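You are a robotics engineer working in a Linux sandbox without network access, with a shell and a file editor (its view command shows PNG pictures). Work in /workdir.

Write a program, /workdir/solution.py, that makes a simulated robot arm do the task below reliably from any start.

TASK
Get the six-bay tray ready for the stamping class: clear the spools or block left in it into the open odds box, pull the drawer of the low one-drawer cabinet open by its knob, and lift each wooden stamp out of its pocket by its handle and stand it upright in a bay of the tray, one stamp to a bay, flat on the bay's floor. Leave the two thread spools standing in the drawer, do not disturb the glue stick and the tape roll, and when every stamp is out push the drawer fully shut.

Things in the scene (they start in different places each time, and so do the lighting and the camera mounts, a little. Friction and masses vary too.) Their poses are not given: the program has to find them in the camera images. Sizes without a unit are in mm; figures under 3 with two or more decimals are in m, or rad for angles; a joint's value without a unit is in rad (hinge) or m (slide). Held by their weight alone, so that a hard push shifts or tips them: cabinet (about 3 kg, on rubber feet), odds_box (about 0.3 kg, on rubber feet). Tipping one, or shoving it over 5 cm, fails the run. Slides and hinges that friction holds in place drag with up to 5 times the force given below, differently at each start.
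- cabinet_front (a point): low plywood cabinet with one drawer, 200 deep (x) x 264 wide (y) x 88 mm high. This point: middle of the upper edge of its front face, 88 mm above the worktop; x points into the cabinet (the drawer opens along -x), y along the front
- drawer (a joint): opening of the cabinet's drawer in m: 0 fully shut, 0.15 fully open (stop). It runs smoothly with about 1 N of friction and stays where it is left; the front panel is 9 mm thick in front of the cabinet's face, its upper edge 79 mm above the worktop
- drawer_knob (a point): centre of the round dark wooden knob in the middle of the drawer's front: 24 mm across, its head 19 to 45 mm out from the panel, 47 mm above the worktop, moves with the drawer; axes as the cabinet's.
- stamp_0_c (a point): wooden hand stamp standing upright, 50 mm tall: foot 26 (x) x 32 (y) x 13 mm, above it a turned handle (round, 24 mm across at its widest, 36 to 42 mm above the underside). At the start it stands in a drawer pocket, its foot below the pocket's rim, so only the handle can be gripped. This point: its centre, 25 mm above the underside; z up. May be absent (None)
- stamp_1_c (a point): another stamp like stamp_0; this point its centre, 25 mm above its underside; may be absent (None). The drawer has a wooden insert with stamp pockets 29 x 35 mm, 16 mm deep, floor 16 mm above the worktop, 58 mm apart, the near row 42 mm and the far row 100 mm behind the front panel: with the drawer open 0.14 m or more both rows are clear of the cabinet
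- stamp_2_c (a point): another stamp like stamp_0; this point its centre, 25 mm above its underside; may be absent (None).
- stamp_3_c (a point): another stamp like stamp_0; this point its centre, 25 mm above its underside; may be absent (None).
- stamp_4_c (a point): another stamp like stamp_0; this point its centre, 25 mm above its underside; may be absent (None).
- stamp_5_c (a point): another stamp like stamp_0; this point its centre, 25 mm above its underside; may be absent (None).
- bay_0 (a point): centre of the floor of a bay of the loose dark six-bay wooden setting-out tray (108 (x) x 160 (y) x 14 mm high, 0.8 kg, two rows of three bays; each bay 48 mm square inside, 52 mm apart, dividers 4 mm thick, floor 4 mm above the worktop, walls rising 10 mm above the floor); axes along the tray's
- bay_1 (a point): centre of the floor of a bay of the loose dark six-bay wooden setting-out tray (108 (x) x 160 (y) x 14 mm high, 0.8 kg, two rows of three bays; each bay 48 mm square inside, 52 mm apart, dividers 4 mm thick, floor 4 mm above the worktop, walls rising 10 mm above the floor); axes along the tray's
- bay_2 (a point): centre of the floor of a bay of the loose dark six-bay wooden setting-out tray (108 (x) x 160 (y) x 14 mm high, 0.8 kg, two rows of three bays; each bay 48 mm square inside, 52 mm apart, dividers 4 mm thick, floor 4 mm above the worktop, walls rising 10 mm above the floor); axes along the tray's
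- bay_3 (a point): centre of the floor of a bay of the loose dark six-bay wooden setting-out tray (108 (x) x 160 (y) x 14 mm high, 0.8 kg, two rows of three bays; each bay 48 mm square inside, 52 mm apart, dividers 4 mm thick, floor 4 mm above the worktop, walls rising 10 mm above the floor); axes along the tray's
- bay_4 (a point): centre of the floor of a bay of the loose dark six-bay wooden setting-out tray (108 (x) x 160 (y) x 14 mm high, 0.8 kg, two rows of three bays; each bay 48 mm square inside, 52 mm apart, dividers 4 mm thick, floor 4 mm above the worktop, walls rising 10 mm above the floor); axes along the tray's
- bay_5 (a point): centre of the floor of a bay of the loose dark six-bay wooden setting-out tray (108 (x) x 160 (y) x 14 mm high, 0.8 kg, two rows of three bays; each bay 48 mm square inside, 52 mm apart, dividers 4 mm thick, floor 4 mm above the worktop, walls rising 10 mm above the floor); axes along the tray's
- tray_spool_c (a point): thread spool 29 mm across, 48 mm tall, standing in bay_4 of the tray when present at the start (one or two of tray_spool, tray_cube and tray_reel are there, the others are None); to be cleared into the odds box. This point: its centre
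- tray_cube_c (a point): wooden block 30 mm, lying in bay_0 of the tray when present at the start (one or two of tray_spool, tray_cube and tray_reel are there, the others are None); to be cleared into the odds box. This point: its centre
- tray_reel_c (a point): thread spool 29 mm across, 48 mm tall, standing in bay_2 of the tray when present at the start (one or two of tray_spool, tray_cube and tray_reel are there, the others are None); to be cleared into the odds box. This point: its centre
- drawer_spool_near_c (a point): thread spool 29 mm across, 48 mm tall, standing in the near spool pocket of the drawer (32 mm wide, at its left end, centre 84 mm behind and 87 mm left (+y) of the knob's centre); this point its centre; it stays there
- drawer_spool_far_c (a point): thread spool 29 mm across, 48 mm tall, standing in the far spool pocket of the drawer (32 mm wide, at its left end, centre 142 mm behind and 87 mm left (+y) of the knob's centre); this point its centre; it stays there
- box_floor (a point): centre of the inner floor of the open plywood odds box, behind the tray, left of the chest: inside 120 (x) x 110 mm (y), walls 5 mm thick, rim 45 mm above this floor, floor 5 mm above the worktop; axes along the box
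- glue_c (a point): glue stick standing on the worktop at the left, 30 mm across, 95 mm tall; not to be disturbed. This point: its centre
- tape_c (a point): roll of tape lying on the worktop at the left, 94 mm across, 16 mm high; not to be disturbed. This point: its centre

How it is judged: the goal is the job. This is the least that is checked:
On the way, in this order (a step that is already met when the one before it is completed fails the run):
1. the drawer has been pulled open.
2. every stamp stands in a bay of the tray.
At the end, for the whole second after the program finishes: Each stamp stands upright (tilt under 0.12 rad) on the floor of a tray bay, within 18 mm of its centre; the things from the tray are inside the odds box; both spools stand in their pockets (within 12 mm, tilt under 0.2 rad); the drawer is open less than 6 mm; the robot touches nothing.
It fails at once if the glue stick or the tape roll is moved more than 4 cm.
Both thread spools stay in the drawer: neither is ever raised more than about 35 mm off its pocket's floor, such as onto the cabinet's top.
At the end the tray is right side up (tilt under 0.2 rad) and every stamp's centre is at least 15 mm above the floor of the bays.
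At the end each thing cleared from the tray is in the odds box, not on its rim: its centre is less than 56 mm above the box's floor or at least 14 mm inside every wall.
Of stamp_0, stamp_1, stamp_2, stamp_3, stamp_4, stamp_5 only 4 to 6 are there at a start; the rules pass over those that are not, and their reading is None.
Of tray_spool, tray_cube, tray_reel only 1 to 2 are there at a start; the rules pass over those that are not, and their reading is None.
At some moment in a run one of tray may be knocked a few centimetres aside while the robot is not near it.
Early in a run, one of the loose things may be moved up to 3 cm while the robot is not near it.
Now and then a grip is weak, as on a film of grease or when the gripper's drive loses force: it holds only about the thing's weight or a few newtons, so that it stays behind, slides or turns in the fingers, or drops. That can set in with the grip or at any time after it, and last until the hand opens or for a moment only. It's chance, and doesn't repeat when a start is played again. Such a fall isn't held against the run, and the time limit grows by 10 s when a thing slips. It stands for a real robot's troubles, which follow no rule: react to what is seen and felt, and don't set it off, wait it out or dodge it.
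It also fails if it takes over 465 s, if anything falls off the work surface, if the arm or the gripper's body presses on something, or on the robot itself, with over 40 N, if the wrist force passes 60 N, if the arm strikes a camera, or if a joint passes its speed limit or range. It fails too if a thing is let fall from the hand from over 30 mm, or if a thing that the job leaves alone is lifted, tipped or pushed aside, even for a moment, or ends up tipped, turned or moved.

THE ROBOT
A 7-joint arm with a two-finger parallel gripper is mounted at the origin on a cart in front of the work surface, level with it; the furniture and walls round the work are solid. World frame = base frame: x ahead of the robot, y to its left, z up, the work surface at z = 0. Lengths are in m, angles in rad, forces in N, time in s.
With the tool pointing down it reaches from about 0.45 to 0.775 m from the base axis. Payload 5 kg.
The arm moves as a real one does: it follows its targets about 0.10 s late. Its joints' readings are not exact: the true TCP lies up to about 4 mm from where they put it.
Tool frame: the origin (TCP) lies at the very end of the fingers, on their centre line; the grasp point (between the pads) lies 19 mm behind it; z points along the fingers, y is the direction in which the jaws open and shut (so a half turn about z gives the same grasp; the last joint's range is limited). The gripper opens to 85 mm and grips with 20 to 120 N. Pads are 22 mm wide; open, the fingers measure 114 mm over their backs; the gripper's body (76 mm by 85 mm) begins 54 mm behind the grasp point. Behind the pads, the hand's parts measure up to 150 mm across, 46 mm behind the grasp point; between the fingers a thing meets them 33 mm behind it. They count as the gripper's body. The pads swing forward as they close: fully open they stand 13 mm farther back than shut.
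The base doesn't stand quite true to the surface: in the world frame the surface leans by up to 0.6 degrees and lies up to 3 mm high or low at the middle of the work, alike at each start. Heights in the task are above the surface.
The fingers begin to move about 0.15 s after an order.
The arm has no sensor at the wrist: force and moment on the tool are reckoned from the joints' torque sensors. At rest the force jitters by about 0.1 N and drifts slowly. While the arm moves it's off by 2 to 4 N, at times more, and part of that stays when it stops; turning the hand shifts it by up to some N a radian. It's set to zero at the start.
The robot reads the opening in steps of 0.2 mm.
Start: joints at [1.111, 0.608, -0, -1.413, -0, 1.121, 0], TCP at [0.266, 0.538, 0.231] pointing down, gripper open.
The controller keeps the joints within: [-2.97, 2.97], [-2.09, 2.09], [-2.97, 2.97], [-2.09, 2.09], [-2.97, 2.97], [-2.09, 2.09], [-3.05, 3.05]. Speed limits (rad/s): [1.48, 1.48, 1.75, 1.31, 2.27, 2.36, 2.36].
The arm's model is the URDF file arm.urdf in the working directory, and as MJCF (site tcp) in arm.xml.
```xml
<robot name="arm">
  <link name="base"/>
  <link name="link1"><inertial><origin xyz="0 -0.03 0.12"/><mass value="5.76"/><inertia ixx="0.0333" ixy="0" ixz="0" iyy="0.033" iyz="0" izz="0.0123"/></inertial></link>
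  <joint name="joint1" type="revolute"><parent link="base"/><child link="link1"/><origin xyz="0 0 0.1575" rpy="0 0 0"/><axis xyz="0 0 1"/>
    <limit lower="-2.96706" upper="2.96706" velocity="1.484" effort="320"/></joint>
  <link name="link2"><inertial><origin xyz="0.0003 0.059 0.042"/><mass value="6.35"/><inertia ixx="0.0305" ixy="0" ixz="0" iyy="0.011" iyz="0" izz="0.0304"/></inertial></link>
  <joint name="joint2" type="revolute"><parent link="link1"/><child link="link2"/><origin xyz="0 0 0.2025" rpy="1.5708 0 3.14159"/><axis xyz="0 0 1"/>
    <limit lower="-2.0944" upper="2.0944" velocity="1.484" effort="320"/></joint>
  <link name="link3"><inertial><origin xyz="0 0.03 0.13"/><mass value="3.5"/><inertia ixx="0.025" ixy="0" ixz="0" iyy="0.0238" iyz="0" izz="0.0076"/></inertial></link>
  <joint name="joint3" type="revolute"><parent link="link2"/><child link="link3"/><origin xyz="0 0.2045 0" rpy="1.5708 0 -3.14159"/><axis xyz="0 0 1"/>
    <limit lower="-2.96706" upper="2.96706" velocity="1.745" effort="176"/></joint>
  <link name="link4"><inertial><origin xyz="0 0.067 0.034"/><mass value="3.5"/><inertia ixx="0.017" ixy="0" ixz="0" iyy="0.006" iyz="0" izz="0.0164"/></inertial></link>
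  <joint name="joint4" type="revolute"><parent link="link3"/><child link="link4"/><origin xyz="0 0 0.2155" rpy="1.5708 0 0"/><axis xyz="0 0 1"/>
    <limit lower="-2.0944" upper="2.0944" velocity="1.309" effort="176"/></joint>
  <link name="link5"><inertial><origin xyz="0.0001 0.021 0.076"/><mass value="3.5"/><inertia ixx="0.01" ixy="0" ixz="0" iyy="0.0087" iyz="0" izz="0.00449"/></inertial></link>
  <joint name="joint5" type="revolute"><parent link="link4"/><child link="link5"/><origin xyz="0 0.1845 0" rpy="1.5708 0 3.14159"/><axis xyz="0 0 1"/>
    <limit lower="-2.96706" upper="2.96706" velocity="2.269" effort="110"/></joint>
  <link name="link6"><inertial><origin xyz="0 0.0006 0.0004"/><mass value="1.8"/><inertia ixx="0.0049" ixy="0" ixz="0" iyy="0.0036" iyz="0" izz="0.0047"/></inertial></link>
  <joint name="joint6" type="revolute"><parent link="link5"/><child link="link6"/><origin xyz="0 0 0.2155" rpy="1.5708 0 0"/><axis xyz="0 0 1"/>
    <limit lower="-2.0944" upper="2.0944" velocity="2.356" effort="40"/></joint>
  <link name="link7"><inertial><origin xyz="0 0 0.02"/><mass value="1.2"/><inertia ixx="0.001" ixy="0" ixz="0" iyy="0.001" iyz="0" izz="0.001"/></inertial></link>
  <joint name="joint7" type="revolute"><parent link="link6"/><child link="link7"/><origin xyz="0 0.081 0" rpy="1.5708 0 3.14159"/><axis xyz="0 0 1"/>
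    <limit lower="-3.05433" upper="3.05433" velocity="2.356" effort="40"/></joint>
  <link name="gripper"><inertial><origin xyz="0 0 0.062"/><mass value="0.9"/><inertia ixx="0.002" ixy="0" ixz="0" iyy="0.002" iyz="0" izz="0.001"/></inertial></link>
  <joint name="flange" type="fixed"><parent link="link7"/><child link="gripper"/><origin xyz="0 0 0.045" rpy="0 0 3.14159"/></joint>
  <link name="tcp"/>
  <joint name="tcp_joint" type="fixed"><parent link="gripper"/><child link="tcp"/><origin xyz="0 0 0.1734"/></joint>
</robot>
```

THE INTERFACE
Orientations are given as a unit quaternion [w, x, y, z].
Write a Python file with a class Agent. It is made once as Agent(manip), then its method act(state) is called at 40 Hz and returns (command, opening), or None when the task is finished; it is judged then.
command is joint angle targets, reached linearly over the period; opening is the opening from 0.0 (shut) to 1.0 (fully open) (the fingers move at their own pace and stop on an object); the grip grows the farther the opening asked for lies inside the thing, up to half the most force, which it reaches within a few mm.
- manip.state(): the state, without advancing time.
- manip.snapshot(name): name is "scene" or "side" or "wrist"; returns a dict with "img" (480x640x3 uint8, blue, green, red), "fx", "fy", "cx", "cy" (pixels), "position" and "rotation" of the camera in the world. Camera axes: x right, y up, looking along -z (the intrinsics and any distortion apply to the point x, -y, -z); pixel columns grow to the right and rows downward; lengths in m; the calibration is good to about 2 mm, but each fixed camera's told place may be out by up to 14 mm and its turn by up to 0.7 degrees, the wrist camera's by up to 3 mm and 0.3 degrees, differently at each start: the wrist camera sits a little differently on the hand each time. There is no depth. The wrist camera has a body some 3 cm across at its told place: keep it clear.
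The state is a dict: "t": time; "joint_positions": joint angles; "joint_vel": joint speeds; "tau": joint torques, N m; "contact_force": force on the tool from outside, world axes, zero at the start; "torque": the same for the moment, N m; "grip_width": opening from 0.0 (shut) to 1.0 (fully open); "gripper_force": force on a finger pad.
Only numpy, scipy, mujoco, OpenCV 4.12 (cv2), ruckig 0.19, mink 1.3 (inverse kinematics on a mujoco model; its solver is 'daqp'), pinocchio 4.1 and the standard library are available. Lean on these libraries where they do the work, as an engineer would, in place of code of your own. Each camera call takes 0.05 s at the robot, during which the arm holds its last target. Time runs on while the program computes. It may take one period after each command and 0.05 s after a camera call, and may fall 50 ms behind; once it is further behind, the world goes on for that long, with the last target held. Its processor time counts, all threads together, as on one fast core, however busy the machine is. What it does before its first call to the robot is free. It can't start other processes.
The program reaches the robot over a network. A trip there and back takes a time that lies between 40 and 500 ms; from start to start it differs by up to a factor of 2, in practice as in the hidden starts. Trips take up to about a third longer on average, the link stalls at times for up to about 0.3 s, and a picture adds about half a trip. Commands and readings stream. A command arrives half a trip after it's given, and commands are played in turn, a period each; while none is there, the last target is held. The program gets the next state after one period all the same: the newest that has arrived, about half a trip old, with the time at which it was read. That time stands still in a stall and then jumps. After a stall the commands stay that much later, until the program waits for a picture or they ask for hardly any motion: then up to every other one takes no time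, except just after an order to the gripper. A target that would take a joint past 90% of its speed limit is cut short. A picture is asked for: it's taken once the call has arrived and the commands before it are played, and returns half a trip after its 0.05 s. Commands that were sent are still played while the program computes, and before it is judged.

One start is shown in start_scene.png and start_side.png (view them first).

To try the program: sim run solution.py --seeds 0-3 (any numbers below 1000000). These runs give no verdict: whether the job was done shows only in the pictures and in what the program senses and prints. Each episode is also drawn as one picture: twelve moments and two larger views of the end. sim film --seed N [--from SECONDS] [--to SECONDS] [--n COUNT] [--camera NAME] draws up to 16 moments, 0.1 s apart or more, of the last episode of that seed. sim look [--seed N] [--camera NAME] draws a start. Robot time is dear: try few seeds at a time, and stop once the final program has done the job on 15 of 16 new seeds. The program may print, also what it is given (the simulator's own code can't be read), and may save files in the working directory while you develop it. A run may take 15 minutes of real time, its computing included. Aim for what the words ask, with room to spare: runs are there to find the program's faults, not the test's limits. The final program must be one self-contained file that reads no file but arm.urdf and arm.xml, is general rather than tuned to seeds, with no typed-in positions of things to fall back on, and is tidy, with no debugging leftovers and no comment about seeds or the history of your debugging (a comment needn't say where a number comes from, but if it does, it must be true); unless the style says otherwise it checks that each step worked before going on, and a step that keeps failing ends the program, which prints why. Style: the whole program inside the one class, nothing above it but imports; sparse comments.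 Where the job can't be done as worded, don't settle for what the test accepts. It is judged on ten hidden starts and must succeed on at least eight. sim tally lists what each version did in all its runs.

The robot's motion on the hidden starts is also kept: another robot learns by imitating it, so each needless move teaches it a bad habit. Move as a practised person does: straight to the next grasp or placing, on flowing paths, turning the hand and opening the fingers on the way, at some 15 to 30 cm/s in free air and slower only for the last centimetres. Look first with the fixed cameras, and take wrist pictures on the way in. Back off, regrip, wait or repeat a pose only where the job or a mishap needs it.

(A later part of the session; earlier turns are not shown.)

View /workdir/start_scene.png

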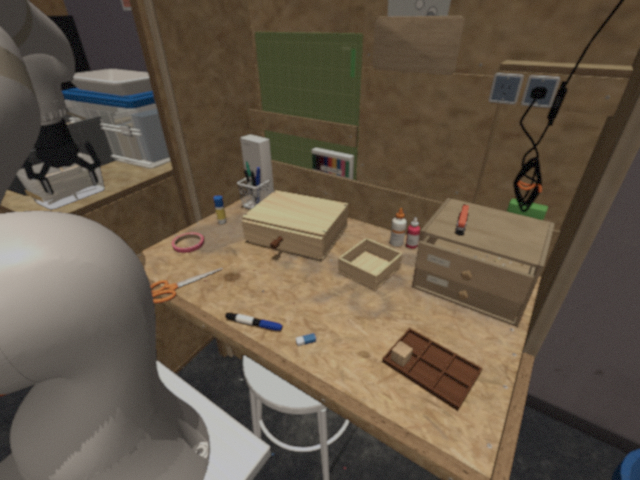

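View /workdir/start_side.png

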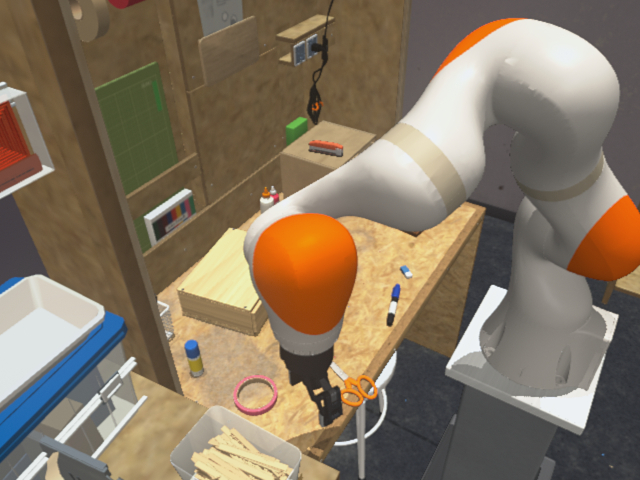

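```bash
cd /workdir; cat > solution.py <<'E'
from itertools import product
from types import SimpleNamespace

import cv2
import mink
import mujoco
import numpy as np
import ruckig
from scipy.ndimage import map_coordinates
from scipy.optimize import minimize
from scipy.spatial.transform import Rotation


class Agent:
    """Clears the tray, opens the drawer, stands the stamps in the tray's bays and shuts the drawer.

    A pose is (x, y, z, yaw, tilt, spin), with ZYZ Euler angles. The hand's frame lies at the TCP, its z axis
    pointing back to the wrist. A stamp's frame lies in the middle of its handle's bulb.
    """

    DT = 0.025
    STROKE = 0.085
    FAST, SLOW = 0.28, 0.08
    CARRY_HEIGHT, CLEAR_HEIGHT = 0.12, 0.105
    PULL = 0.146
    MAX_LEAN = 0.9
    TRIES = 6
    BOX_RIM = (0.125, 0.115, 0.05)
    # Both run from right to left, so that a stamp is not carried over the others.
    BAYS = [(x, y) for y in (-0.052, 0, 0.052) for x in (0.026, -0.026)]
    POCKETS = [(x, y) for y in (-0.087, -0.029, 0.029) for x in (0.084, 0.142)]

    def __init__(self, manip):
        cv2.setNumThreads(1)
        self.manip = manip
        model = mujoco.MjModel.from_xml_path("arm.xml")
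        self.arm, self.sensed_arm = mink.Configuration(model), mink.Configuration(model)
        self.tool_task = mink.FrameTask("tcp", "site", position_cost=100, orientation_cost=4)
        self.elbow_task = mink.PostureTask(model, [0, 0, 0.1, 0, 0.1, 0, 0], gain=0.05)
        self.elbow_task.set_target(np.zeros(7))
        self.limits = [mink.ConfigurationLimit(model, gain=0.2, min_distance_from_limits=0.03),
                       mink.VelocityLimit(model, {f"joint{i}": 1.1 if i < 5 else 1.9 for i in range(1, 8)})]
        # Convex parts, each with its material, stacked along z.
        self.shapes = {
            "tray": [("dark", self.cuboid(0.108, 0.160, 0, 0.014))],
            "knob": [("dark", self.turned((7, -13), (12, -7), (12, 5), (9.5, 12), (6, 17))[:, ::-1]),
                     ("dark", self.turned((6, 17), (6, 24))[:, ::-1])],
            "block": [("odd", self.cuboid(0.03, 0.03, -0.015, 0.015))],
            "spool": [("odd", self.turned((14.5, -24), (14.5, -21))),
                      ("thread", self.turned((13.5, -21), (13.5, 21))),
                      ("odd", self.turned((14.5, 21), (14.5, 24)))],
            "stamp": [("sole", self.cuboid(0.024, 0.03, -0.039, -0.0373)),
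                      ("foot", self.cuboid(0.026, 0.032, -0.0373, -0.026)),
                      ("handle", self.turned((5.5, -26), (5.5, -18))),
                      ("handle", self.turned((5.5, -18), (9.5, -10), (12, -3), (12, 3), (7.5, 11)))],
        }
        self.gap = self.STROKE
        self.camera_shift = np.zeros(3)
        self.worktop_redness, self.colours = {}, {}
        self.boxed, self.waiting, self.placed, self.strays = [], [], {}, []
        self.job = self.do_job()

    def act(self, state):
        self.state = state
        try:
            next(self.job)
        except StopIteration:
            return None
        except RuntimeError as reason:
            print("Giving up:", reason)
            return None
        return self.follow_hand(), self.gap / self.STROKE

    # The job

    def do_job(self):
        self.arm.update(self.state["joint_positions"])
        self.hand = self.sensed_hand()
        self.survey()
        yield from self.clear_tray()
        yield from self.open_drawer()
        yield from self.set_out_stamps()
        yield from self.shut_drawer()
        print(f"Done: {len(self.boxed)} in the odds box, {len(self.placed)} stamps in the tray, drawer shut.")

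    def survey(self):
        view = self.look("scene")
        in_reach, span = self.pose(0.6, 0), (0.22, 0.45, 0.6)
        self.box = self.find_rim(view, "odds box", self.BOX_RIM, in_reach, span, 0.003)
        cabinet = self.find_rim(view, "cabinet", (0.19, 0.254, 0.088), in_reach, span, 0.003)
        self.knob = self.knob_shut = self.shift(cabinet, -0.141, 0, 0.047)
        self.tray = self.find_tray(view, in_reach, 0.5)

    def clear_tray(self):
        self.gap = 0.048
        for visit in range(self.TRIES):
            yield from self.travel(self.shift(self.tray, -0.02, 0, 0.14))
            view = self.look()
            if visit == 0:
                self.calibrate_height(view)
            self.tray = self.find_tray(view, self.tray)
            odds = self.find_odds(view)
            if odds:
                self.learn_colours(view, odds[:1], ["odd"])
                yield from self.put_in_box(odds[0], last=len(odds) == 1)
            if len(odds) <= 1:
                return
        raise RuntimeError("the tray does not get empty")

    def put_in_box(self, thing, last):
        for _ in range(self.TRIES):
            held = yield from self.pick(thing)
            spots = [(-0.026, 0), (0.02, 0)] if last else [(0.02, 0), (-0.026, 0)]
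            if (yield from self.carry(self.shift(self.box, *spots[0]))):
                self.box = self.find_rim(self.look(), "odds box", self.BOX_RIM, self.box, (0.07, 0.07, 0.32), 0.0015)
                targets = [self.shift(self.box, x, y, z) for z in (0.007, 0.02, 0.033) for x, y in spots]
                if (yield from self.put_down(held, self.plan_put(held, targets, held.pose[4]), touch=False)):
                    self.boxed.append(self.in_world(held))
                    return
            thing = yield from self.search(thing.kind, self.last_held)
            if np.all(np.abs(self.local(self.box, thing.pose[:3])) < (0.055, 0.05, 0.058)):
                self.boxed.append(thing)
                return
        raise RuntimeError(f"the {thing.kind} keeps getting away")

    def open_drawer(self):
        for attempt in range(self.TRIES):
            self.gap = 0.046
            yield from self.travel(self.at_height(self.shift(self.knob, -0.025), self.CARRY_HEIGHT))
            view = self.look()
            if attempt == 0:
                self.calibrate_sideways(view)
                self.knob = self.knob_shut = self.square_to_panel(view, self.find_knob(view))
            else:
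                self.knob = self.find_knob(view)
            grasp, pulled = self.shift(self.knob, 0, 0, -0.015), self.shift(self.knob_shut, -self.PULL, 0, -0.015)
            yield from self.move(*self.overhead(grasp, self.CLEAR_HEIGHT), *self.descent(grasp))
            yield from self.set_gap(0.022)
            gripped = yield from self.move((pulled, 0.15, 0), go_on=self.holding)
            yield from self.set_gap(0.042)
            if not gripped:
                opening = -self.local(self.knob_shut, self.last_held[:3])[0] - 0.02
                self.knob = self.shift(self.knob_shut, -max(opening, 0))
                continue
            self.knob = self.shift(self.knob_shut, -self.PULL)
            yield from self.look_in_drawer()
            if -self.local(self.knob_shut, self.knob[:3])[0] > 0.141:
                return
        raise RuntimeError("the drawer does not come open")

    def look_in_drawer(self):
        yield from self.travel(self.at_height(self.shift(self.knob, 0.075, -0.035), self.CARRY_HEIGHT))
        view = self.look()
        insert_front = self.at_height(self.shift(self.knob, 0.041), 0.032)
        strip = self.top_view(view, view.votes["dark"], self.shift(insert_front, 0.03), (120, 200), 0.0005)
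        rows = np.flatnonzero((strip > 0).sum(1) > np.maximum((strip < 0).sum(1), 100))
        self.knob = self.shift(self.knob, 0.0005 * rows[0] - 0.03) if len(rows) else self.knob_shut
        self.waiting = self.find_stamps(view)

    def set_out_stamps(self):
        if not self.waiting:
            raise RuntimeError("no stamp is to be seen in the drawer")
        for _ in range(4 * self.TRIES):
            if self.strays:
                yield from self.put_in_tray((yield from self.search("stamp", self.strays.pop())))
            else:
                yield from self.put_in_tray(self.waiting.pop(0))
            if not (self.waiting or self.strays):
                yield from self.travel(self.shift(self.tray, -0.02, 0.045, self.CARRY_HEIGHT))
                self.check_tray(self.look())
            if not (self.waiting or self.strays):
                yield from self.look_in_drawer()
            if not (self.waiting or self.strays):
                return
        raise RuntimeError("the stamps do not stay standing in the tray")

    def put_in_tray(self, stamp):
        for _ in range(self.TRIES):
            if self.note_if_placed(stamp):
                return
            held = yield from self.pick(stamp)
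            next_bay = next((bay for bay in self.BAYS if bay not in self.placed), (0, 0))
            if not held.can_stand:
                goal = self.plan_put(held, self.spare_spots(0.004), np.copysign(np.pi / 2, held.pose[4]))
                if (yield from self.carry(goal)):
                    yield from self.put_down(held, goal, touch=False)
            elif (yield from self.carry(self.shift(self.tray, *next_bay))):
                view = self.look()
                if self.holding():
                    self.check_hold(view, held)
                    goal = self.plan_put(held, self.check_tray(view) + self.spare_spots(0), 0)
                    if (yield from self.put_down(held, goal, touch=True)) and self.note_if_placed(self.in_world(held)):
                        return
            stamp = yield from self.search("stamp", self.last_held)
        raise RuntimeError("a stamp cannot be stood in the tray")

    def note_if_placed(self, stamp):
        sole = self.local(self.tray, self.place(stamp.pose, self.shapes["stamp"][0][1]))
        for bay in self.BAYS:
            if np.all(np.abs(sole - (*bay, 0.005)) < (0.025, 0.025, 0.006)) and np.cos(stamp.pose[4]) > np.cos(0.15):
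                self.placed[bay] = self.relative(self.tray, stamp.pose)
                return True
        return False

    def shut_drawer(self):
        self.gap = 0.0
        start = self.shift(self.knob, -0.034, 0, -0.015)
        yield from self.move(*self.overhead(start, self.CLEAR_HEIGHT), (start, self.FAST, 0.004),
                             (self.shift(start, 0.014), 0.05, 0.004),
                             (self.shift(self.knob_shut, -0.033, 0, -0.015), 0.15, 0.004),
                             (self.shift(self.knob_shut, -0.0245, 0, -0.015), 0.03, 0))
        if not (yield from self.feel(self.turn(self.knob_shut)[:, 0], 0.006, self.rest_force, 12)):
            raise RuntimeError("the drawer's stop was not felt")
        back = self.shift(self.hand, -0.015)
        yield from self.move((back, self.FAST, 0.01), (self.at_height(back, self.CLEAR_HEIGHT), self.FAST, 0))
        self.knob = self.knob_shut
        if self.local(self.knob_shut, self.find_knob(self.look())[:3])[0] < -0.003:
            raise RuntimeError("the drawer does not shut")

    def search(self, kind, near):
        """Find a thing that got away, looking first where it was last known to be."""
        self.gap = 0.05
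        drawer = self.shift(self.knob, 0.09)
        for spot in (near, self.spare_spots(0)[0], self.tray, self.box, drawer, self.shift(self.knob, -0.04, -0.1)):
            yield from self.travel(self.viewpoint(spot, 0, 0.15))
            first = self.look_for_strays()
            pocketed = self.find_stamps(first) if kind == "stamp" else []
            if pocketed:
                return pocketed[0]
            thing = self.detect([first], kind)
            if thing is None:
                continue
            side = np.copysign(0.035, thing.pose[1] - first.origin[1]) - 0.012
            yield from self.travel(self.viewpoint(thing.pose, side, max(self.CARRY_HEIGHT, thing.pose[2] + 0.06)))
            thing = self.detect([self.look_for_strays(), first], kind)
            if thing is not None:
                return thing
        raise RuntimeError(f"a {kind} got away and is not to be found")

    def viewpoint(self, spot, aside, height):
        pose = self.pose(spot[0] - 0.025, spot[1] + aside, height)
        pose[:2] *= max(1, 0.41 / np.hypot(*pose[:2]))
        return pose

    def spare_spots(self, z):
        """Places on the bare worktop between drawer and tray, with their x axis along the worktop."""
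        middle = (self.shift(self.knob, 0.04, -0.132) + self.shift(self.tray, 0, 0.08)) / 2
        return [self.pose(max(middle[0], 0.46), middle[1] + y, z, -np.pi / 2) for y in (0, 0.03, -0.03)]

    # Handling

    def pick(self, thing):
        plan = self.plan_grasp(thing)
        self.gap = plan.gap
        margin = 0.004 if plan.room < 0.004 else 0
        above = self.shift(plan.hand, 0, 0, margin)
        yield from self.move(*self.overhead(above, max(self.CLEAR_HEIGHT, above[2] + 0.05)), *self.descent(above))
        if margin and (yield from self.feel((0, 0, -1), margin, None, 5)):
            yield from self.move((self.shift(self.hand, 0, 0, 0.002), self.SLOW, 0))
        yield from self.set_gap(plan.grip)
        return SimpleNamespace(kind=thing.kind, pose=self.relative(self.hand, thing.pose),
                               gap=plan.gap, can_stand=plan.can_stand)

    def carry(self, goal):
        return (yield from self.move(*self.overhead(goal, max(self.CARRY_HEIGHT, self.hand[2] + 0.04)),
                                     go_on=self.holding))

    def put_down(self, held, goal, touch):
        eased = self.gap + 0.0013

        def lowering():
            # With the grip eased, a thing that lands early slides in the fingers and cannot be pressed hard.
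            holding = self.holding()
            if self.hand[2] < goal[2] + 0.033:
                self.gap = eased
            return holding

        legs = self.overhead(goal, self.hand[2]) + self.descent(goal)
        if not (self.holding() and (yield from self.move(*legs, go_on=lowering))):
            return False
        if touch:
            yield from self.feel((0, 0, -1), 0.004, self.rest_force, 3.5)
        arrived = self.holding()
        yield from self.set_gap(held.gap)
        return arrived

    def holding(self):
        if self.state["gripper_force"] < 0.5 and self.state["grip_width"] * self.STROKE < self.gap + 0.0005:
            return False
        self.last_held = self.sensed_hand()
        return True

    def in_world(self, held):
        return SimpleNamespace(kind=held.kind, pose=self.compose(self.hand, held.pose))

    def set_gap(self, gap):
        wait = 0.36 if gap < self.gap else 0.18
        self.gap = gap
        for _ in range(round(wait / self.DT)):
            yield

    def plan_grasp(self, thing):
        turn = self.turn(thing.pose)
        pointer = turn[:, 0] if abs(turn[2, 2]) > np.cos(0.15) else turn[:, 2]
        # Each grip: the part, its height on the thing's axis, the gap that squeezes it, and how deep to reach past it.
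        flat = (0.008, 0.004, 0, -0.004)
        grips = {"stamp": [(3, 0, 0.0216, (0.018, 0.012, 0.007, 0.004)), (1, -0.032, 0.0245, flat)],
                 "spool": [(0, 0, 0.0275, flat)], "block": [(0, 0, 0.0285, flat)]}[thing.kind]
        plans = []
        for yaw, lean in product(self.quarter_turns(np.arctan2(pointer[1], pointer[0])), np.arange(-4, 5) * 0.2):
            axes = self.turn(self.pose(0, 0, 0, yaw, lean))
            across, along_jaws, up = turn[:, 2] @ axes
            if abs(along_jaws) > 0.15:
                continue
            slant = abs(np.arctan2(across, up))
            for part, height, grip, depths in grips:
                width = np.ptp(self.shapes[thing.kind][part][1] @ turn.T @ axes[:, 1])
                can_stand = part == 3 and slant < self.MAX_LEAN
                effort = max(slant, abs(lean)) if can_stand else 2 + 2 * abs(lean)
                for depth, play in product(depths, (0.018, 0.009)):
                    tcp = thing.pose[:3] + turn[:, 2] * height - axes @ (0.005 * np.sin(lean), 0, depth)
                    plans.append(SimpleNamespace(
                        hand=self.pose(*tcp, yaw, lean), gap=width + play, grip=grip, can_stand=can_stand,
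                        cost=effort + 0.15 * abs(yaw - self.hand[3]) - 40 * depth - 30 * play))
        return self.best_plan(plans, f"there is no room to grip the {thing.kind}")

    def plan_put(self, held, targets, tilt):
        """The hand pose that rests the held thing, at the given tilt, on the first of the targets with room."""
        lean = np.clip(tilt - held.pose[4], -self.MAX_LEAN, self.MAX_LEAN)
        points = self.place(held.pose, np.vstack([points for _, points in self.shapes[held.kind]]))
        plans = []
        for rank, target in enumerate(targets):
            for yaw in self.quarter_turns(target[3] - (held.pose[5] if tilt == 0 else 0)):
                hand = self.pose(0, 0, 0, yaw, lean)
                hand[:2] = target[:2] - self.place(hand, held.pose[:3])[:2]
                hand[2] = target[2] - self.place(hand, points)[:, 2].min()
                wanted = target[3] + (np.pi if tilt < 0 and held.kind == "stamp" else 0)
                plans.append(SimpleNamespace(hand=hand, gap=held.gap, cost=0.05 * rank + 0.2 * abs(yaw - wanted),
                                             load=self.place(hand, points) if held.kind != "stamp" else None))
        return self.best_plan(plans, f"there is no room to put the {held.kind} down").hand

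    def best_plan(self, plans, complaint):
        boxes = self.obstacles()
        best, lowest = None, np.inf
        for plan in sorted(plans, key=lambda plan: plan.cost):
            if plan.cost >= lowest:
                break
            if not self.reachable(plan.hand):
                continue
            balls = self.hand_balls(plan.gap)
            plan.room = np.min(self.distances(boxes, self.place(plan.hand, balls[:, :3])) - balls[:, 3])
            if getattr(plan, "load", None) is not None and self.distances(boxes, plan.load).min() < 0:
                continue
            cost = plan.cost + 150 * max(0, 0.0045 - plan.room)
            if plan.room > 0.0005 and cost < lowest:
                best, lowest = plan, cost
        if best is None:
            raise RuntimeError(complaint)
        return best

    def reachable(self, hand):
        stretch = np.linalg.norm(self.place(hand, (0, 0, 0.2994)) - (0, 0, 0.36))
        least = 0.43 if abs(hand[4]) > 0.1 else 0.385
        return least < stretch < 0.78 and abs(hand[3] - np.arctan2(hand[1], hand[0])) < 2.5

    @staticmethod
    def quarter_turns(yaw):
        return (yaw + np.arange(4) * np.pi / 2 + np.pi) % (2 * np.pi) - np.pi

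    @staticmethod
    def hand_balls(gap):
        """Spheres (x, y, z, radius) that fill the fingers, the hand, its camera and the wrist."""
        finger = np.array([*product((-11, 11), (0, 7), [0], [0]), *product((-7, 0, 7), [4], (4, 11, 18, 25), [4]),
                           *product((-6, 6), [9], (22, 32, 42), [7]), *product((-8, 8), [16], [55], [11]),
                           *product((-8, 8), [21], (72, 88), [12])]) / 1000 + (0, gap / 2, 0, 0)
        body = np.array([*product((-18, 18), (-23, 0, 23), (90, 115, 145), [20]),
                         (75, 12, 142, 28), (0, 0, 205, 60), (0, 0, 295, 95)]) / 1000
        return np.vstack([finger, finger * (1, -1, 1, 1), body])

    def obstacles(self):
        """What is known to stand on the worktop, as rows (x, y, yaw, depth, width, top)."""
        boxes = [(self.tray, 0, 0, 9, 9, 0), (self.tray, 0, 0, 0.108, 0.16, 0.004), (self.box, 0, 0, 0.13, 0.12, 0.005),
                 (self.knob_shut, 0.141, 0, 0.2, 0.264, 0.088), (self.knob, 0.01, 0, 0.045, 0.024, 0.059),
                 (self.knob, 0.0365, 0, 0.009, 0.264, 0.079), (self.knob, 0.13, 0, 0.18, 0.242, 0.032)]
        boxes += [(self.tray, x, 0, 0.004, 0.16, 0.014) for x in (-0.052, 0, 0.052)]
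        boxes += [(self.tray, 0, y, 0.108, 0.004, 0.014) for y in (-0.078, -0.026, 0.026, 0.078)]
        boxes += [(self.box, x, 0, 0.005, 0.12, 0.05) for x in (-0.0625, 0.0625)]
        boxes += [(self.box, 0, y, 0.13, 0.005, 0.05) for y in (-0.0575, 0.0575)]
        boxes += [(self.knob, x, 0.087, 0.029, 0.029, 0.064) for x in (0.084, 0.142)]
        # Keep out beside and behind the odds box, and beyond the tray and the cabinet.
        boxes += [(self.pose(*self.box[:2]), 0.13, -0.245, 0.3, 0.3, 0.2), (self.pose(*self.box[:2]), 0.3, 0, 0.3, 2, 1),
                  (self.pose(*self.tray[:2]), 0, -0.35, 2, 0.3, 1), (self.pose(*self.knob_shut[:2]), 0, 0.32, 2, 0.3, 0.12)]
        for thing in self.known_things():
            for _, points in self.shapes[thing.kind]:
                points = self.place(thing.pose, points)
                centre, sides, angle = cv2.minAreaRect(points[:, :2].astype(np.float32))
                boxes.append((self.pose(*centre, 0, np.radians(angle)), 0, 0, *sides, points[:, 2].max()))
        return np.array([(*self.shift(pose, x, y)[[0, 1, 3]], *size) for pose, x, y, *size in boxes])

    def known_things(self):
        placed = [SimpleNamespace(kind="stamp", pose=self.compose(self.tray, pose)) for pose in self.placed.values()]
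        return self.boxed + self.waiting + placed

    @staticmethod
    def distances(boxes, points):
        x, y, yaw, depth, width, top = boxes.T[:, :, None]
        flat = (points[:, 0] - x + 1j * (points[:, 1] - y)) * np.exp(-1j * yaw)
        outside = np.array([np.abs(flat.real) - depth / 2, np.abs(flat.imag) - width / 2, points[:, 2] - top])
        return (np.linalg.norm(outside.clip(0), axis=0) + outside.max(0).clip(None, 0)).min(0)

    # Motion

    def follow_hand(self):
        turn = mink.SO3.from_matrix(self.turn(self.hand) * (1, -1, -1))
        self.tool_task.set_target(mink.SE3.from_rotation_and_translation(turn, self.hand[:3]))
        for _ in range(2):
            speed = mink.solve_ik(self.arm, [self.tool_task, self.elbow_task], self.DT / 2, "daqp", 1e-3, limits=self.limits)
            self.arm.integrate_inplace(speed, self.DT / 2)
        return self.arm.q

    def sensed_hand(self):
        self.sensed_arm.update(self.state["joint_positions"])
        tool = self.sensed_arm.get_transform_frame_to_world("tcp", "site").as_matrix()
        return self.pose(*tool[:3, 3], np.arctan2(tool[0, 1], -tool[1, 1]), np.arctan2(-tool[2, 0], -tool[2, 2]))

    def profile(self, length, speed):
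        limits, path = ruckig.InputParameter(1), ruckig.Trajectory(1)
        limits.target_position = [length]
        limits.max_velocity, limits.max_acceleration, limits.max_jerk = [speed], [0.9], [7.0]
        ruckig.Ruckig(1).calculate(limits, path)
        return np.array([path.at_time(t)[0][0] for t in np.arange(0, path.duration + self.DT, self.DT)])

    def move(self, *legs, go_on=lambda: True):
        """Follow legs (goal, speed, blend radius at the goal). Brakes and returns False once go_on() fails."""
        steps, start, tail, radius = np.zeros((0, 6)), self.hand, 0, 0
        for goal, speed, blend in legs:
            change = goal - start
            lean = max(abs(start[4]), abs(goal[4]))
            length = max(np.linalg.norm(change * (1, 1, 1, 0.22 + 0.3 * lean, 0.6, 0)), 1e-5)
            along = self.profile(length, speed)
            overlap = min(tail, np.sum(along[1:] < radius))
            leg = np.outer(np.diff(along) / length, change)
            steps = np.vstack([steps, np.zeros((len(leg) - overlap, 6))])
            steps[-len(leg):] += leg
            start, tail, radius = goal, np.sum(along[:-1] > length - blend), blend
        path = self.hand + np.cumsum(steps, axis=0)
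        ticks = np.arange(len(path))
        clock, rate = -1.0, 1.0
        while clock < ticks[-1] and rate > 0:
            if rate < 1 or not go_on():
                rate = max(rate - 0.1, 0)
            clock += rate
            self.hand = np.array([np.interp(clock, ticks, column) for column in path.T])
            yield
        return rate == 1

    def overhead(self, goal, height):
        """Legs up, across and to the given height above the goal, bent outward where they pass close to the base."""
        legs = [(self.at_height(self.hand, height), self.FAST, 0.03)] if self.hand[2] < self.CLEAR_HEIGHT - 0.005 else []
        start, end = legs[0][0] if legs else self.hand, self.at_height(goal, height)
        middle = (start + end) / 2
        if np.hypot(*middle[:2]) < 0.42 and np.linalg.norm((end - start)[:2]) > 0.25:
            middle[:2] *= 0.45 / np.hypot(*middle[:2])
            legs.append((middle, self.FAST, 0.06))
        return legs + [(end, self.FAST, 0.025)]

    def descent(self, goal):
        return [(self.shift(goal, 0, 0, 0.018), self.FAST, 0.009), (goal, self.SLOW, 0)]

    def travel(self, goal):
        yield from self.move(*self.overhead(goal, goal[2]))

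    def feel(self, direction, reach, rest, force):
        """Feel forward until the force rises, never far enough ahead of the delayed readings to push hard."""
        for _ in range(round(10 / self.DT)):
            lead = (self.hand - self.sensed_hand())[:3] @ direction
            if rest is None and lead < 0.0007:
                rest = self.state["contact_force"]
            if rest is not None and lead < 0.0015 and (rest - self.state["contact_force"]) @ direction > force:
                return True
            step = np.clip(0.0007 - lead, 0, 0.004 * self.DT)
            reach -= step
            if reach < 0:
                break
            self.hand = self.hand + step * self.pose(*direction)
            yield
        return False

    # Geometry

    @staticmethod
    def pose(*values):
        return np.array(values + (0,) * (6 - len(values)), float)

    @staticmethod
    def turn(pose):
        return Rotation.from_euler("ZYZ", pose[3:]).as_matrix()

    def place(self, frame, points):
        return np.asarray(points) @ self.turn(frame).T + frame[:3]

    def local(self, frame, points):
        return (points - frame[:3]) @ self.turn(frame)

    def relative(self, frame, pose):
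        """A pose as seen from a frame, keeping only the part of its tilt that is about the frame's y axis."""
        turn = self.turn(frame).T @ self.turn(pose)
        tilt, spin = np.arctan2(turn[0, 2], turn[2, 2]), np.arctan2(turn[1, 0], turn[1, 1])
        return self.pose(*self.local(frame, pose[:3]), 0, tilt, spin)

    def compose(self, frame, pose):
        """The inverse of relative()."""
        return self.pose(*self.place(frame, pose[:3]), frame[3], frame[4] + pose[4], pose[5])

    @staticmethod
    def shift(pose, x, y=0.0, z=0.0):
        cos, sin = np.cos(pose[3]), np.sin(pose[3])
        return pose + (cos * x - sin * y, sin * x + cos * y, z, 0, 0, 0)

    @staticmethod
    def at_height(pose, z):
        return np.r_[pose[:2], z, pose[3:]]

    @staticmethod
    def cuboid(depth, width, bottom, top):
        return np.array(list(product((-depth / 2, depth / 2), (-width / 2, width / 2), (bottom, top))))

    @staticmethod
    def turned(*rings):
        """Points on rings (radius, z), given in mm."""
        return np.array([(r * np.cos(a), r * np.sin(a), z) for r, z in rings for a in np.arange(20) * np.pi / 10]) / 1000

    # Pictures

    def look(self, camera="wrist"):
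        """Take a picture and let each pixel vote, from -1 to 1, on each material."""
        shot = self.manip.snapshot(camera)
        self.state = self.manip.state()
        self.rest_force = self.state["contact_force"]
        image = cv2.GaussianBlur(shot["img"].astype(np.float32), (0, 0), 0.8)
        blue, green, red = cv2.split(cv2.log(image + 1))
        # These colour ratios, with the camera's compression of highlights undone, hardly change in shadow.
        warm, yellow = (red - green) / (1 - image[..., 2] / 565), green - blue
        seen = (yellow > 0.14) | (warm > 0.3)
        redness = warm - 0.35 * yellow
        worktop = self.worktop_redness.setdefault(camera, np.median(redness[seen][::16]))
        votes = {"dark": (redness - worktop - 0.1) / 0.04,
                 "thread": np.maximum(-0.1 - warm, yellow - 1.1) / 0.1,
                 "sole": np.minimum(warm - 0.5, 0.25 - yellow) / 0.1}
        for material, colour in self.colours.items():
            votes[material] = 2 - np.hypot(warm - colour[0], (yellow - colour[1]) / 1.7) / 0.024
        origin = shot["position"] + (self.turn(self.hand) @ self.camera_shift if camera == "wrist" else np.zeros(3))
        return SimpleNamespace(
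            image=image, warm=warm, yellow=yellow, seen=seen, origin=origin,
            votes={material: vote.clip(-1, 1) * seen for material, vote in votes.items()},
            lens=np.array([[shot["fx"], 0, shot["cx"]], [0, shot["fy"], shot["cy"]], [0, 0, 1]]),
            turn=Rotation.from_quat(shot["rotation"], scalar_first=True).as_matrix() * (1, -1, -1))

    def look_for_strays(self):
        view = self.look()
        if self.in_sight(view, self.place(self.tray, [(0, -0.07, 0), (0, 0.07, 0)])):
            self.tray = self.find_tray(view, self.tray)
        for thing in self.known_things():
            self.blank_out(view, thing)
        return view

    def in_sight(self, view, points):
        pixels = self.project(view, points)
        return np.all((pixels > 20) & (pixels < (620, 310)))

    @staticmethod
    def project(view, points):
        rays = (points - view.origin) @ view.turn @ view.lens.T
        return rays[..., :2] / np.maximum(rays[..., 2:], 0.01)

    @staticmethod
    def unproject(view, pixels, z):
        rays = np.c_[pixels, np.ones(len(pixels))] @ np.linalg.inv(view.lens).T @ view.turn.T
        return view.origin + rays * (z - view.origin[2]) / np.minimum(rays[:, 2:], -0.01)

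    def top_view(self, view, image, pose, half, cell):
        """Resample an image on the level plane through a pose: rows along its x axis, columns along y."""
        axes = self.turn(pose)[:, :2] * cell
        warp = view.lens @ view.turn.T @ np.c_[axes[:, ::-1], pose[:3] - axes @ half - view.origin]
        return cv2.warpPerspective(image, warp, (2 * half[1] + 1, 2 * half[0] + 1),
                                   flags=cv2.INTER_LINEAR | cv2.WARP_INVERSE_MAP, borderMode=cv2.BORDER_REPLICATE)

    def draw(self, view, kind, pose):
        """Paint a shape's parts from back to front; returns a window of the picture and a mask for each material."""
        turn, parts, size = self.turn(pose), self.shapes[kind], np.array(view.seen.shape[::-1])
        outlines = [self.project(view, points @ turn.T + pose[:3]) for _, points in parts]
        corners = np.vstack(outlines).astype(int)
        low = np.clip(corners.min(0) - 6, 0, size - 1)
        high = np.clip(corners.max(0) + 8, low + 1, size)
        labels = np.zeros((high - low)[::-1], np.uint8)
        eye = (view.origin - pose[:3]) @ turn[:, 2]
        numbers = {material: i + 1 for i, (material, _) in enumerate(parts)}
        for i in np.argsort([min(eye - points[0, 2], points[-1, 2] - eye) for _, points in parts]):
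            hull = cv2.convexHull(((outlines[i] - low) * 16).astype(np.int32))
            cv2.fillConvexPoly(labels, hull, numbers[parts[i][0]], shift=4)
        return np.s_[low[1]:high[1], low[0]:high[0]], {material: labels == i for material, i in numbers.items()}

    def blank_out(self, view, thing):
        window, masks = self.draw(view, thing.kind, thing.pose)
        covered = cv2.dilate(sum(masks.values()).astype(np.uint8), np.ones((9, 9), np.uint8)) > 0
        for layer in (view.seen, *view.votes.values()):
            layer[window][covered] = 0

    def rate(self, views, kind, pose):
        """A thing at a pose, with the sum of the votes for it and the mean vote for its least convincing material."""
        votes, areas = 0, 0
        for view in views:
            window, masks = self.draw(view, kind, pose)
            votes += np.array([view.votes[material][window][mask].sum() for material, mask in masks.items()])
            areas += np.array([np.count_nonzero(view.seen[window] & mask) for mask in masks.values()])
        match = min((vote / area for vote, area in zip(votes, areas) if area > 0.2 * areas.sum()), default=0)
        return SimpleNamespace(kind=kind, pose=pose, votes=votes.sum(), area=areas.sum(), match=match)

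    def fit(self, views, kind, pose, steps):
        """Refine those coordinates of a pose that have a step size."""
        basis = np.diag(self.pose(*steps))[np.nonzero(steps)]
        simplex = np.vstack([np.zeros(len(basis)), np.eye(len(basis))])
        for scale in (1, -0.5):
            best = minimize(lambda x: -self.rate(views, kind, pose + x @ basis).votes, simplex[0], method="Nelder-Mead",
                            options={"initial_simplex": scale * simplex, "xatol": 0.12, "fatol": np.inf,
                                     "maxfev": 30 * len(basis)})
            pose = pose + best.x @ basis
        return self.rate(views, kind, pose)

    def patches(self, view, mask, z):
        """The pose (long side along y) and area of each patch of a mask, taken to lie at height z."""
        mask = cv2.morphologyEx(mask.astype(np.uint8), cv2.MORPH_OPEN, np.ones((3, 3), np.uint8))
        for outline in cv2.findContours(mask, cv2.RETR_EXTERNAL, cv2.CHAIN_APPROX_SIMPLE)[0]:
            points = self.unproject(view, outline[:, 0], z)[:, :2].astype(np.float32)
            centre, sides, angle = cv2.minAreaRect(points)
            yaw = np.radians(angle + (90 if sides[0] > sides[1] else 0))
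            yield self.pose(*centre, z, (yaw + np.pi / 2) % np.pi - np.pi / 2), cv2.contourArea(points)

    def colour_of(self, view, thing, material):
        window, masks = self.draw(view, thing.kind, thing.pose)
        mask = masks[material] & view.seen[window]
        return np.array([np.median(layer[window][mask]) if mask.sum() > 50 else np.nan
                         for layer in (view.warm, view.yellow)], np.float32)

    def learn_colours(self, view, things, materials):
        for material in materials:
            self.colours[material] = np.median([self.colour_of(view, thing, material) for thing in things], axis=0)

    # Finding things

    def calibrate_height(self, view):
        """Correct the wrist camera's height from the size at which it sees the tray."""
        tray = self.fit([view], "tray", self.find_tray(view, self.tray), (0.001, 0.001, -0.004, 0.005))
        self.correct_camera(view, np.array([0, 0, -tray.pose[2]]))

    def calibrate_sideways(self, view):
        """Correct the wrist camera's place on the hand from where it sees the corners of the fingertips."""
        contrast = np.log(np.maximum(2 * view.image[..., 2] - view.image[..., 0], 20)).T
        shifts = np.mgrid[-20:20:0.5, -20:20:0.5].reshape(2, -1).T
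        errors = []
        for side in (1, -1):
            corner = np.array([0.008, side * (self.gap / 2 + 0.0005), 0.001])
            score = 0
            for far_end, outward in (((-0.016, 0, 0), (side, 0)), ((0, side * 0.006, 0), (0, -1))):
                edge = self.project(view, self.place(self.hand, corner + np.outer(np.linspace(0.15, 1, 10), far_end)))
                outer, inner = (map_coordinates(contrast, (edge + shifts[:, None] + np.multiply(d, outward)).T, order=1)
                                for d in (1.5, -1.5))
                score += (outer - inner).mean(0)
            tip = self.place(self.hand, corner)
            errors.append(tip - self.unproject(view, [self.project(view, tip) + shifts[score.argmax()]], tip[2])[0])
        if np.linalg.norm(errors[0] - errors[1]) < 0.003:
            self.correct_camera(view, np.mean(errors, axis=0))

    def correct_camera(self, view, error):
        if np.linalg.norm(error) < 0.008:
            view.origin += error
            self.camera_shift = self.camera_shift + error @ self.turn(self.hand)

    def find_rim(self, view, name, size, guess, span, cell):
        """Find a level rectangle (depth, width, height) whose four edges are lighter than what lies beside them."""
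        light = np.log(view.image[..., 1] + 8)
        half = np.round(np.array(size[:2]) / 2 / cell).astype(int)
        search = np.round(np.array(span[:2]) / cell).astype(int)
        best, found = 0.65, None
        for yaw in guess[3] + np.arange(-span[2], span[2] + 0.01, 0.04):
            frame = self.pose(*guess[:2], size[2], yaw)
            top = self.top_view(view, light, frame, search + half + 3, cell)
            score = 0
            for axis, line in enumerate([(2 * half[1], 1), (1, 2 * half[0])]):
                sides = [cv2.blur(np.clip((top - np.roll(top, d, axis)) / 0.12, -1, 1), line) for d in (3, -3)]
                edge = np.sqrt(np.maximum(*sides).clip(0))
                score += (np.roll(edge, half[axis], axis) + np.roll(edge, -half[axis], axis)) / 4
            _, peak, _, at = cv2.minMaxLoc(score[half[0] + 3:-half[0] - 3, half[1] + 3:-half[1] - 3])
            if peak > best:
                best, found = peak, self.shift(frame, *((at[::-1] - search) * cell), -size[2])
        if found is None:
            raise RuntimeError(f"the {name} is not to be seen")
        return found

    def find_tray(self, view, guess, radius=0.12):
        fits = [self.fit([view], "tray", self.at_height(pose, 0), (0.003, 0.003, 0, 0.02))
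                for pose, area in self.patches(view, view.votes["dark"] > 0, 0.012)
                if 0.005 < area < 0.024 and np.linalg.norm((pose - guess)[:2]) < radius]
        if not fits:
            raise RuntimeError("the tray is not to be seen")
        return max(fits, key=lambda fit: fit.votes).pose

    def find_odds(self, view):
        window, masks = self.draw(view, "tray", self.tray)
        odd = view.votes["odd"] = np.zeros_like(view.warm)
        odd[window] = -view.votes["dark"][window] * masks["dark"]
        odd[view.votes["thread"] > 0] = -1
        bays = [self.shift(self.tray, x, y, 0.004) for x, y in self.BAYS]
        return [max(self.fit([view], "block", self.shift(bay, 0, 0, 0.015), (0.004, 0.004, 0, 0.2)),
                    self.fit([view], "spool", self.shift(bay, 0, 0, 0.024), (0.004, 0.004)), key=lambda fit: fit.votes)
                for bay in bays if self.top_view(view, view.votes["dark"], bay, (12, 12), 0.001).mean() < 0]

    def find_knob(self, view):
        fits = [self.fit([view], "knob", np.r_[pose[:2], self.knob[2:]], (0.003, 0.002))
                for pose, area in self.patches(view, view.votes["dark"] > 0, self.knob[2])
                if 0.0003 < area < 0.0012 and np.linalg.norm((pose - self.knob)[:2]) < 0.09]
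        fits = [fit for fit in fits if fit.match > 0.5]
        if not fits:
            raise RuntimeError("the drawer's knob is not to be seen")
        return max(fits, key=lambda fit: fit.votes).pose

    def square_to_panel(self, view, knob):
        """The knob's pose with the yaw along which the edges of the front panel are sharpest."""
        light = np.log(view.image[..., 1] + 8)
        yaws = knob[3] + np.arange(-0.2, 0.2, 0.002)
        panel = self.shift(knob, 0.036, 0, 0.032)
        strips = [self.top_view(view, light, self.pose(*panel[:3], yaw), (30, 200), 0.0005) for yaw in yaws]
        return self.pose(*knob[:3], yaws[np.argmax([np.sum(np.diff(strip.mean(1)) ** 2) for strip in strips])])

    def find_stamps(self, view):
        """The stamps standing in pockets: only there does a pale foot surround a warmer handle."""
        stamps = [SimpleNamespace(kind="stamp", pose=self.shift(self.knob, x, y, 0.008)) for x, y in self.POCKETS]
        stamps = [stamp for stamp in stamps if self.in_sight(view, stamp.pose[:3])
                  and self.colour_of(view, stamp, "handle")[0] - self.colour_of(view, stamp, "foot")[0] > 0.06]
        if stamps and "handle" not in self.colours:
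            self.learn_colours(view, stamps, ["handle", "foot"])
        fits = [self.fit([view], "stamp", stamp.pose, (0.0015, 0.0015)) for stamp in stamps]
        return [fit for fit in fits if fit.match > 0.35]

    def check_hold(self, view, held):
        """Update the pose of a held stamp if it has slid or turned in the fingers."""
        hand = self.sensed_hand()
        expected = self.rate([view], "stamp", self.compose(hand, held.pose))
        found = self.fit([view], "stamp", expected.pose, (0, 0, -0.004, 0, 0, 0.1))
        turned = self.fit([view], "stamp", found.pose, (0.002, 0.002, -0.002, 0, 0.2, 0.1))
        if turned.votes > 1.08 * found.votes:
            found = turned
        if found.votes > 1.08 * expected.votes:
            held.pose = self.relative(hand, found.pose)
        self.blank_out(view, found)

    def check_tray(self, view):
        """Find the tray again, check that the stamps put there still stand, and return the floors of the free bays."""
        self.tray = self.find_tray(view, self.tray)
        for bay, pose in list(self.placed.items()):
            pose = self.compose(self.tray, pose)
            if self.in_sight(view, pose[:3]):
                stamp = self.fit([view], "stamp", pose, (0.003, 0.003, 0, 0, 0, 0.15))
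                del self.placed[bay]
                if not (stamp.match > 0.4 and self.note_if_placed(stamp)):
                    self.strays.append(pose)
        floors = [self.shift(self.tray, *bay, 0.004) for bay in self.BAYS if bay not in self.placed]
        return [floor for floor in floors if np.mean(self.top_view(view, view.votes["dark"], floor, (15, 18), 0.001) < 0) < 0.1]

    def detect(self, views, kind):
        """Find a thing that may lie anywhere and anyhow, starting from the patches of its colour in the first view."""
        # The telling material, and the ways the thing can rest: (height, tilt, spin).
        material, rests = {
            "stamp": ("handle", [(0.039, 0, 0), (0.035, 0.5, 0), (0.012, 1.6, 0), (0.012, 1.7, np.pi / 2), (0, 2.1, 0)]),
            "spool": ("thread", [(0.024, 0, 0), (0.0145, np.pi / 2, 0)]),
            "block": ("odd", [(0.015, 0, 0)])}[kind]
        boxes = self.obstacles()
        heat = cv2.GaussianBlur(views[0].votes[material].clip(0), (0, 0), 10)
        guesses = []
        for _ in range(12):
            _, peak, _, pixel = cv2.minMaxLoc(heat)
            if peak < 0.25:
                break
            cv2.circle(heat, pixel, 35, 0, -1)
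            for floor, (height, tilt, spin) in product((0, 0.032, 0.088), rests):
                x, y, z = self.unproject(views[0], [pixel], floor + height)[0]
                if -0.016 < self.distances(boxes, np.array([[x, y, floor]]))[0] < 0.01:
                    guesses.append(max((self.rate(views, kind, self.pose(x, y, z, yaw, tilt, spin))
                                        for yaw in np.arange(16) * np.pi / 8), key=lambda guess: guess.votes))
        guesses.sort(key=lambda guess: -guess.votes)
        fits = [self.fit(views, kind, guess.pose, (0.004, 0.004, 0.006, 0.2, 0.2, 0.3)) for guess in guesses[:4]]
        return max((fit for fit in fits if fit.match > 0.35 and fit.area > 1000 * len(views)),
                   key=lambda fit: fit.votes, default=None)
E
python - <<'E'
s=open('/workdir/solution.py').read()
s=s.replace('''        for material, colour in self.colours.items():
            votes[material] = 2 - np.hypot(warm - colour[0], (yellow - colour[1]) / 1.7) / 0.024
''','')
s=s.replace('''        return SimpleNamespace(
            image=image,''','''        view = SimpleNamespace(
            image=image,''')
s=s.replace('''scalar_first=True).as_matrix() * (1, -1, -1))
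''','''scalar_first=True).as_matrix() * (1, -1, -1))
        self.vote_on_learnt_colours(view)
        return view

    def vote_on_learnt_colours(self, view):
        for material, (warm, yellow) in self.colours.items():
            difference = np.hypot(view.warm - warm, (view.yellow - yellow) / 1.7)
            view.votes[material] = np.clip(2 - difference / 0.024, -1, 1) * view.seen
''')
s=s.replace('''for thing in things], axis=0)
''','''for thing in things], axis=0)
        self.vote_on_learnt_colours(view)
''')
open('/workdir/solution.py','w').write(s)
w=open('/workdir/dev/wrap.py').read()
w=w[:w.index("_wrap('fit'")]+'''_wrap('fit',lambda s,a,r:'%s %s v=%.0f m=%.2f a=%d'%(r.kind,r.pose,r.votes,r.match,r.area))
_wrap('find_rim',lambda s,a,r:(a[1],r))
_wrap('correct_camera',lambda s,a,r:s.camera_shift)
_wrap('feel',lambda s,a,r:(r,s.hand[:3],s.state['contact_force']-s.rest_force,round(s.state['gripper_force'],1)))
_wrap('carry',lambda s,a,r:('' if r else 'LOST',round(s.state['gripper_force'],1),round(s.state['grip_width']*85,1)))
_wrap('put_down',lambda s,a,r:('' if r else 'LOST'))
_wrap('check_hold',lambda s,a,r:a[1].pose)
_wrap('look_in_drawer',lambda s,a,r:(s.local(s.knob_shut,s.knob[:3]),len(s.waiting)))
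_wrap('check_tray',lambda s,a,r:(len(r),len(s.strays),[np.round((p[:2]-b)*1000,1).tolist() for b,p in s.placed.items()]))
for _n in ('search','plan_grasp','plan_put','square_to_panel'): _wrap(_n,lambda s,a,r:r)
'''
w=w.replace("('hand','gap','tray','box','knob','cabinet','shut','camera_shift','worktop','colours','placed','waiting')","('hand','gap','tray','box','knob','knob_shut','camera_shift','worktop_redness','colours','placed','waiting','boxed','strays')")
open('/workdir/dev/wrap.py','w').write(w)
E
cat > /tmp/a.py <<'E'
import sys,time; sys.path.insert(0,'dev')
from u import *
# is the reported camera pose that of the commanded or the lagging arm?
for s in (10,11,12):
  for n in (1,3,5,7,8):
    d=pic(s,n); A=agent(); A.state=d['st']; h=d['attrs']['hand']
    print(s,n,(A.local(h,d['position'])-(.075,.0117,.1421))*1000,(A.sensed_hand()-h)[:3]*1000,d['st']['contact_force'])
# IK dry run
rng=np.random.default_rng(0); worst=[]
q0=np.array([1.111,.608,0,-1.413,0,1.121,0])
def run(A,g):
    out=[]
    for _ in g:
        q=A.follow_hand().copy(); p,R=fk(q); out.append(np.r_[q,np.linalg.norm(p-A.hand[:3]),Rot.from_matrix(R.T@(A.turn(A.hand)*(1,-1,-1))).magnitude()])
    return np.array(out)
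n=0
while n<60:
    A=agent(); A.state={'joint_positions':q0}; A.arm.update(q0); A.hand=A.sensed_hand()
    g=A.pose(rng.uniform(.4,.62),rng.uniform(-.38,.2),.02,rng.uniform(-3,3),rng.choice([-.9,.9,0.8,-.8,0]))
    if not A.reachable(g): continue
    n+=1
    o0=run(A,A.travel(A.pose(.41,-.27,.14)))
    if n==1: print(abs(o0).max(0))
    run(A,A.travel(A.viewpoint(g,0,.12)))
    o=run(A,A.move(*A.overhead(g,.105),*A.descent(g))); o2=run(A,A.travel(A.pose(.45,-.3,.12))); oo=np.vstack([o,o2])
    if oo[:,7].max()>.001 or oo[:,8].max()>.02 or n<4: print(g,'end',o[-1],'maxerr',oo[:,7:].max(0),'back',o2[-1,[2,4]])
E
python /tmp/a.py
```

```text
10 1 [0.0052 2.4007 0.1838] [-0.0018  0.0037 -0.0032] [-0.7919  2.7179 -0.3268]
10 3 [ 0.0885 -2.1136 -0.0322] [-0.0005 -0.0049  0.    ] [ 0.7912 -0.1671  0.5472]
10 5 [ 0.8376  2.0511 -0.079 ] [-0.0417  0.1671 -0.0478] [ 0.9591  2.3537 -0.0999]
10 7 [ 1.0198  2.216  -0.0609] [-0.0126  0.035  -0.0234] [-0.5688  2.257  -0.5781]
10 8 [ 1.3836  1.8226 -0.0541] [-0.0181  0.0217 -0.022 ] [ 1.3658  2.9088 -1.1416]
11 1 [-1.1448  2.3224  0.2495] [-0.0317  0.0616 -0.0058] [-0.751   2.4255  0.9205]
11 3 [1.519  1.8825 0.0051] [0.1946 0.0731 0.0179] [-0.3603  2.2152  1.2952]
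11 5 [ 1.1502 -2.1856 -0.003 ] [ 0.0218 -0.0299  0.001 ] [-0.7949 -0.1171  2.2159]
11 7 [-0.5379  2.5054 -0.0399] [-0.0227  0.1313 -0.0278] [-1.4891  3.9666 -0.3406]
11 8 [ 0.2176  2.3463 -0.0279] [-0.0024  0.0428 -0.0168] [-0.9102  3.2819  0.474 ]
12 1 [-0.9573  1.7646  0.1477] [-0.0156  0.0248 -0.0076] [-0.9096  3.4645  0.1629]
12 3 [0.9147 1.8041 0.0033] [ 0.0115  0.0069 -0.0006] [0.1201 3.0637 0.4748]
12 5 [ 0.7141 -2.3935 -0.0154] [ 0.0069 -0.0344 -0.0034] [ 0.044   0.6492 -0.3329]
12 7 [-0.6659  2.1652 -0.0725] [-0.0321  0.0407 -0.0373] [-0.3797  2.6563 -0.4348]
12 8 [-0.1613  1.8633 -0.0509] [-0.0196  0.041  -0.0267] [-1.1364  3.0834  0.5158]
[1.111  0.608  0.0437 2.0427 0.0243 1.121  0.5879 0.     0.    ]
[0.4273 0.009  0.02   0.8831 0.9    0.    ] end [ 0.4555  1.1505 -0.2112 -1.405  -0.2674  1.385  -0.4346  0.      0.    ] maxerr [0.0001 0.0221] back [-0.0013  0.0011]
[ 0.4844  0.1984  0.02    2.885  -0.8     0.    ] end [ 0.1296  1.2721  0.1584 -1.0032  0.1939  1.595  -2.72    0.      0.    ] maxerr [0. 0.] back [-0.0024  0.002 ]
[ 0.5508 -0.0027  0.02    1.1307 -0.8     0.    ] end [-0.947   1.1509  0.7188 -1.7786  0.3305  0.4685 -2.0004  0.      0.    ] maxerr [0. 0.] back [-0.0009  0.0007]
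[0.4297 0.0385 0.02   0.1521 0.9    0.    ] end [ 0.1197  1.2281 -0.015  -1.1722 -0.0206  1.6406 -0.0358  0.      0.    ] maxerr [0.0001 0.0221] back [-0.0001  0.0001]
[ 0.4991  0.0819  0.02   -1.6161 -0.8     0.    ] end [ 0.7696  1.108  -0.362  -1.4885 -0.3741  1.0775  2.4034  0.      0.    ] maxerr [0.0004 0.0818] back [ 0.0024 -0.002 ]
[0.4253 0.0428 0.02   2.5645 0.     0.    ] end [ 0.0956  0.685   0.0057 -2.0404 -0.0089  0.4162 -2.4563  0.      0.    ] maxerr [0.0001 0.0221] back [-0.0052  0.0043]
[0.4311 0.0086 0.02   1.2877 0.     0.    ] end [ 0.0164  0.689   0.0044 -2.0297 -0.0068  0.4228 -1.2618  0.      0.    ] maxerr [0.0001 0.0221] back [-0.004   0.0034]
[ 0.4159 -0.09    0.02    1.4646  0.      0.    ] end [-0.217   0.683   0.0046 -2.0458 -0.0073  0.4128 -1.6713  0.      0.    ] maxerr [0.0001 0.0222] back [-0.0049  0.0041]
[ 0.439  -0.1549  0.02   -2.6226 -0.8     0.    ] end [ 0.0501  1.1349 -0.2057 -1.3474 -0.252   1.3532  2.662   0.      0.    ] maxerr [0.0006 0.1177] back [ 0.0027 -0.0022]
[ 0.5736  0.0835  0.02   -1.0663 -0.8     0.    ] end [ 0.9784  1.1476 -0.6396 -1.6443 -0.3854  0.603   2.0453  0.      0.    ] maxerr [0.0002 0.0263] back [ 0.001  -0.0008]
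[ 0.4162 -0.1038  0.02   -0.4288  0.9     0.    ] end [-0.3342  1.2204  0.0439 -1.1924  0.0601  1.6237  0.1038  0.      0.    ] maxerr [0.0001 0.0221] back [ 0.001  -0.0008]
[ 0.4932 -0.0399  0.02   -2.2639  0.9     0.    ] end [-1.3211  1.298   0.8831 -2.0211  0.1716  0.2101  1.1969  0.      0.    ] maxerr [0.0001 0.0263] back [ 0.0022 -0.0018]
[ 0.428   0.0412  0.02   -1.3195  0.      0.    ] end [ 0.0994  0.6878 -0.0043 -2.0331  0.0067  0.4207  1.4095  0.      0.    ] maxerr [0.0001 0.0221] back [ 0.0446 -0.037 ]
```

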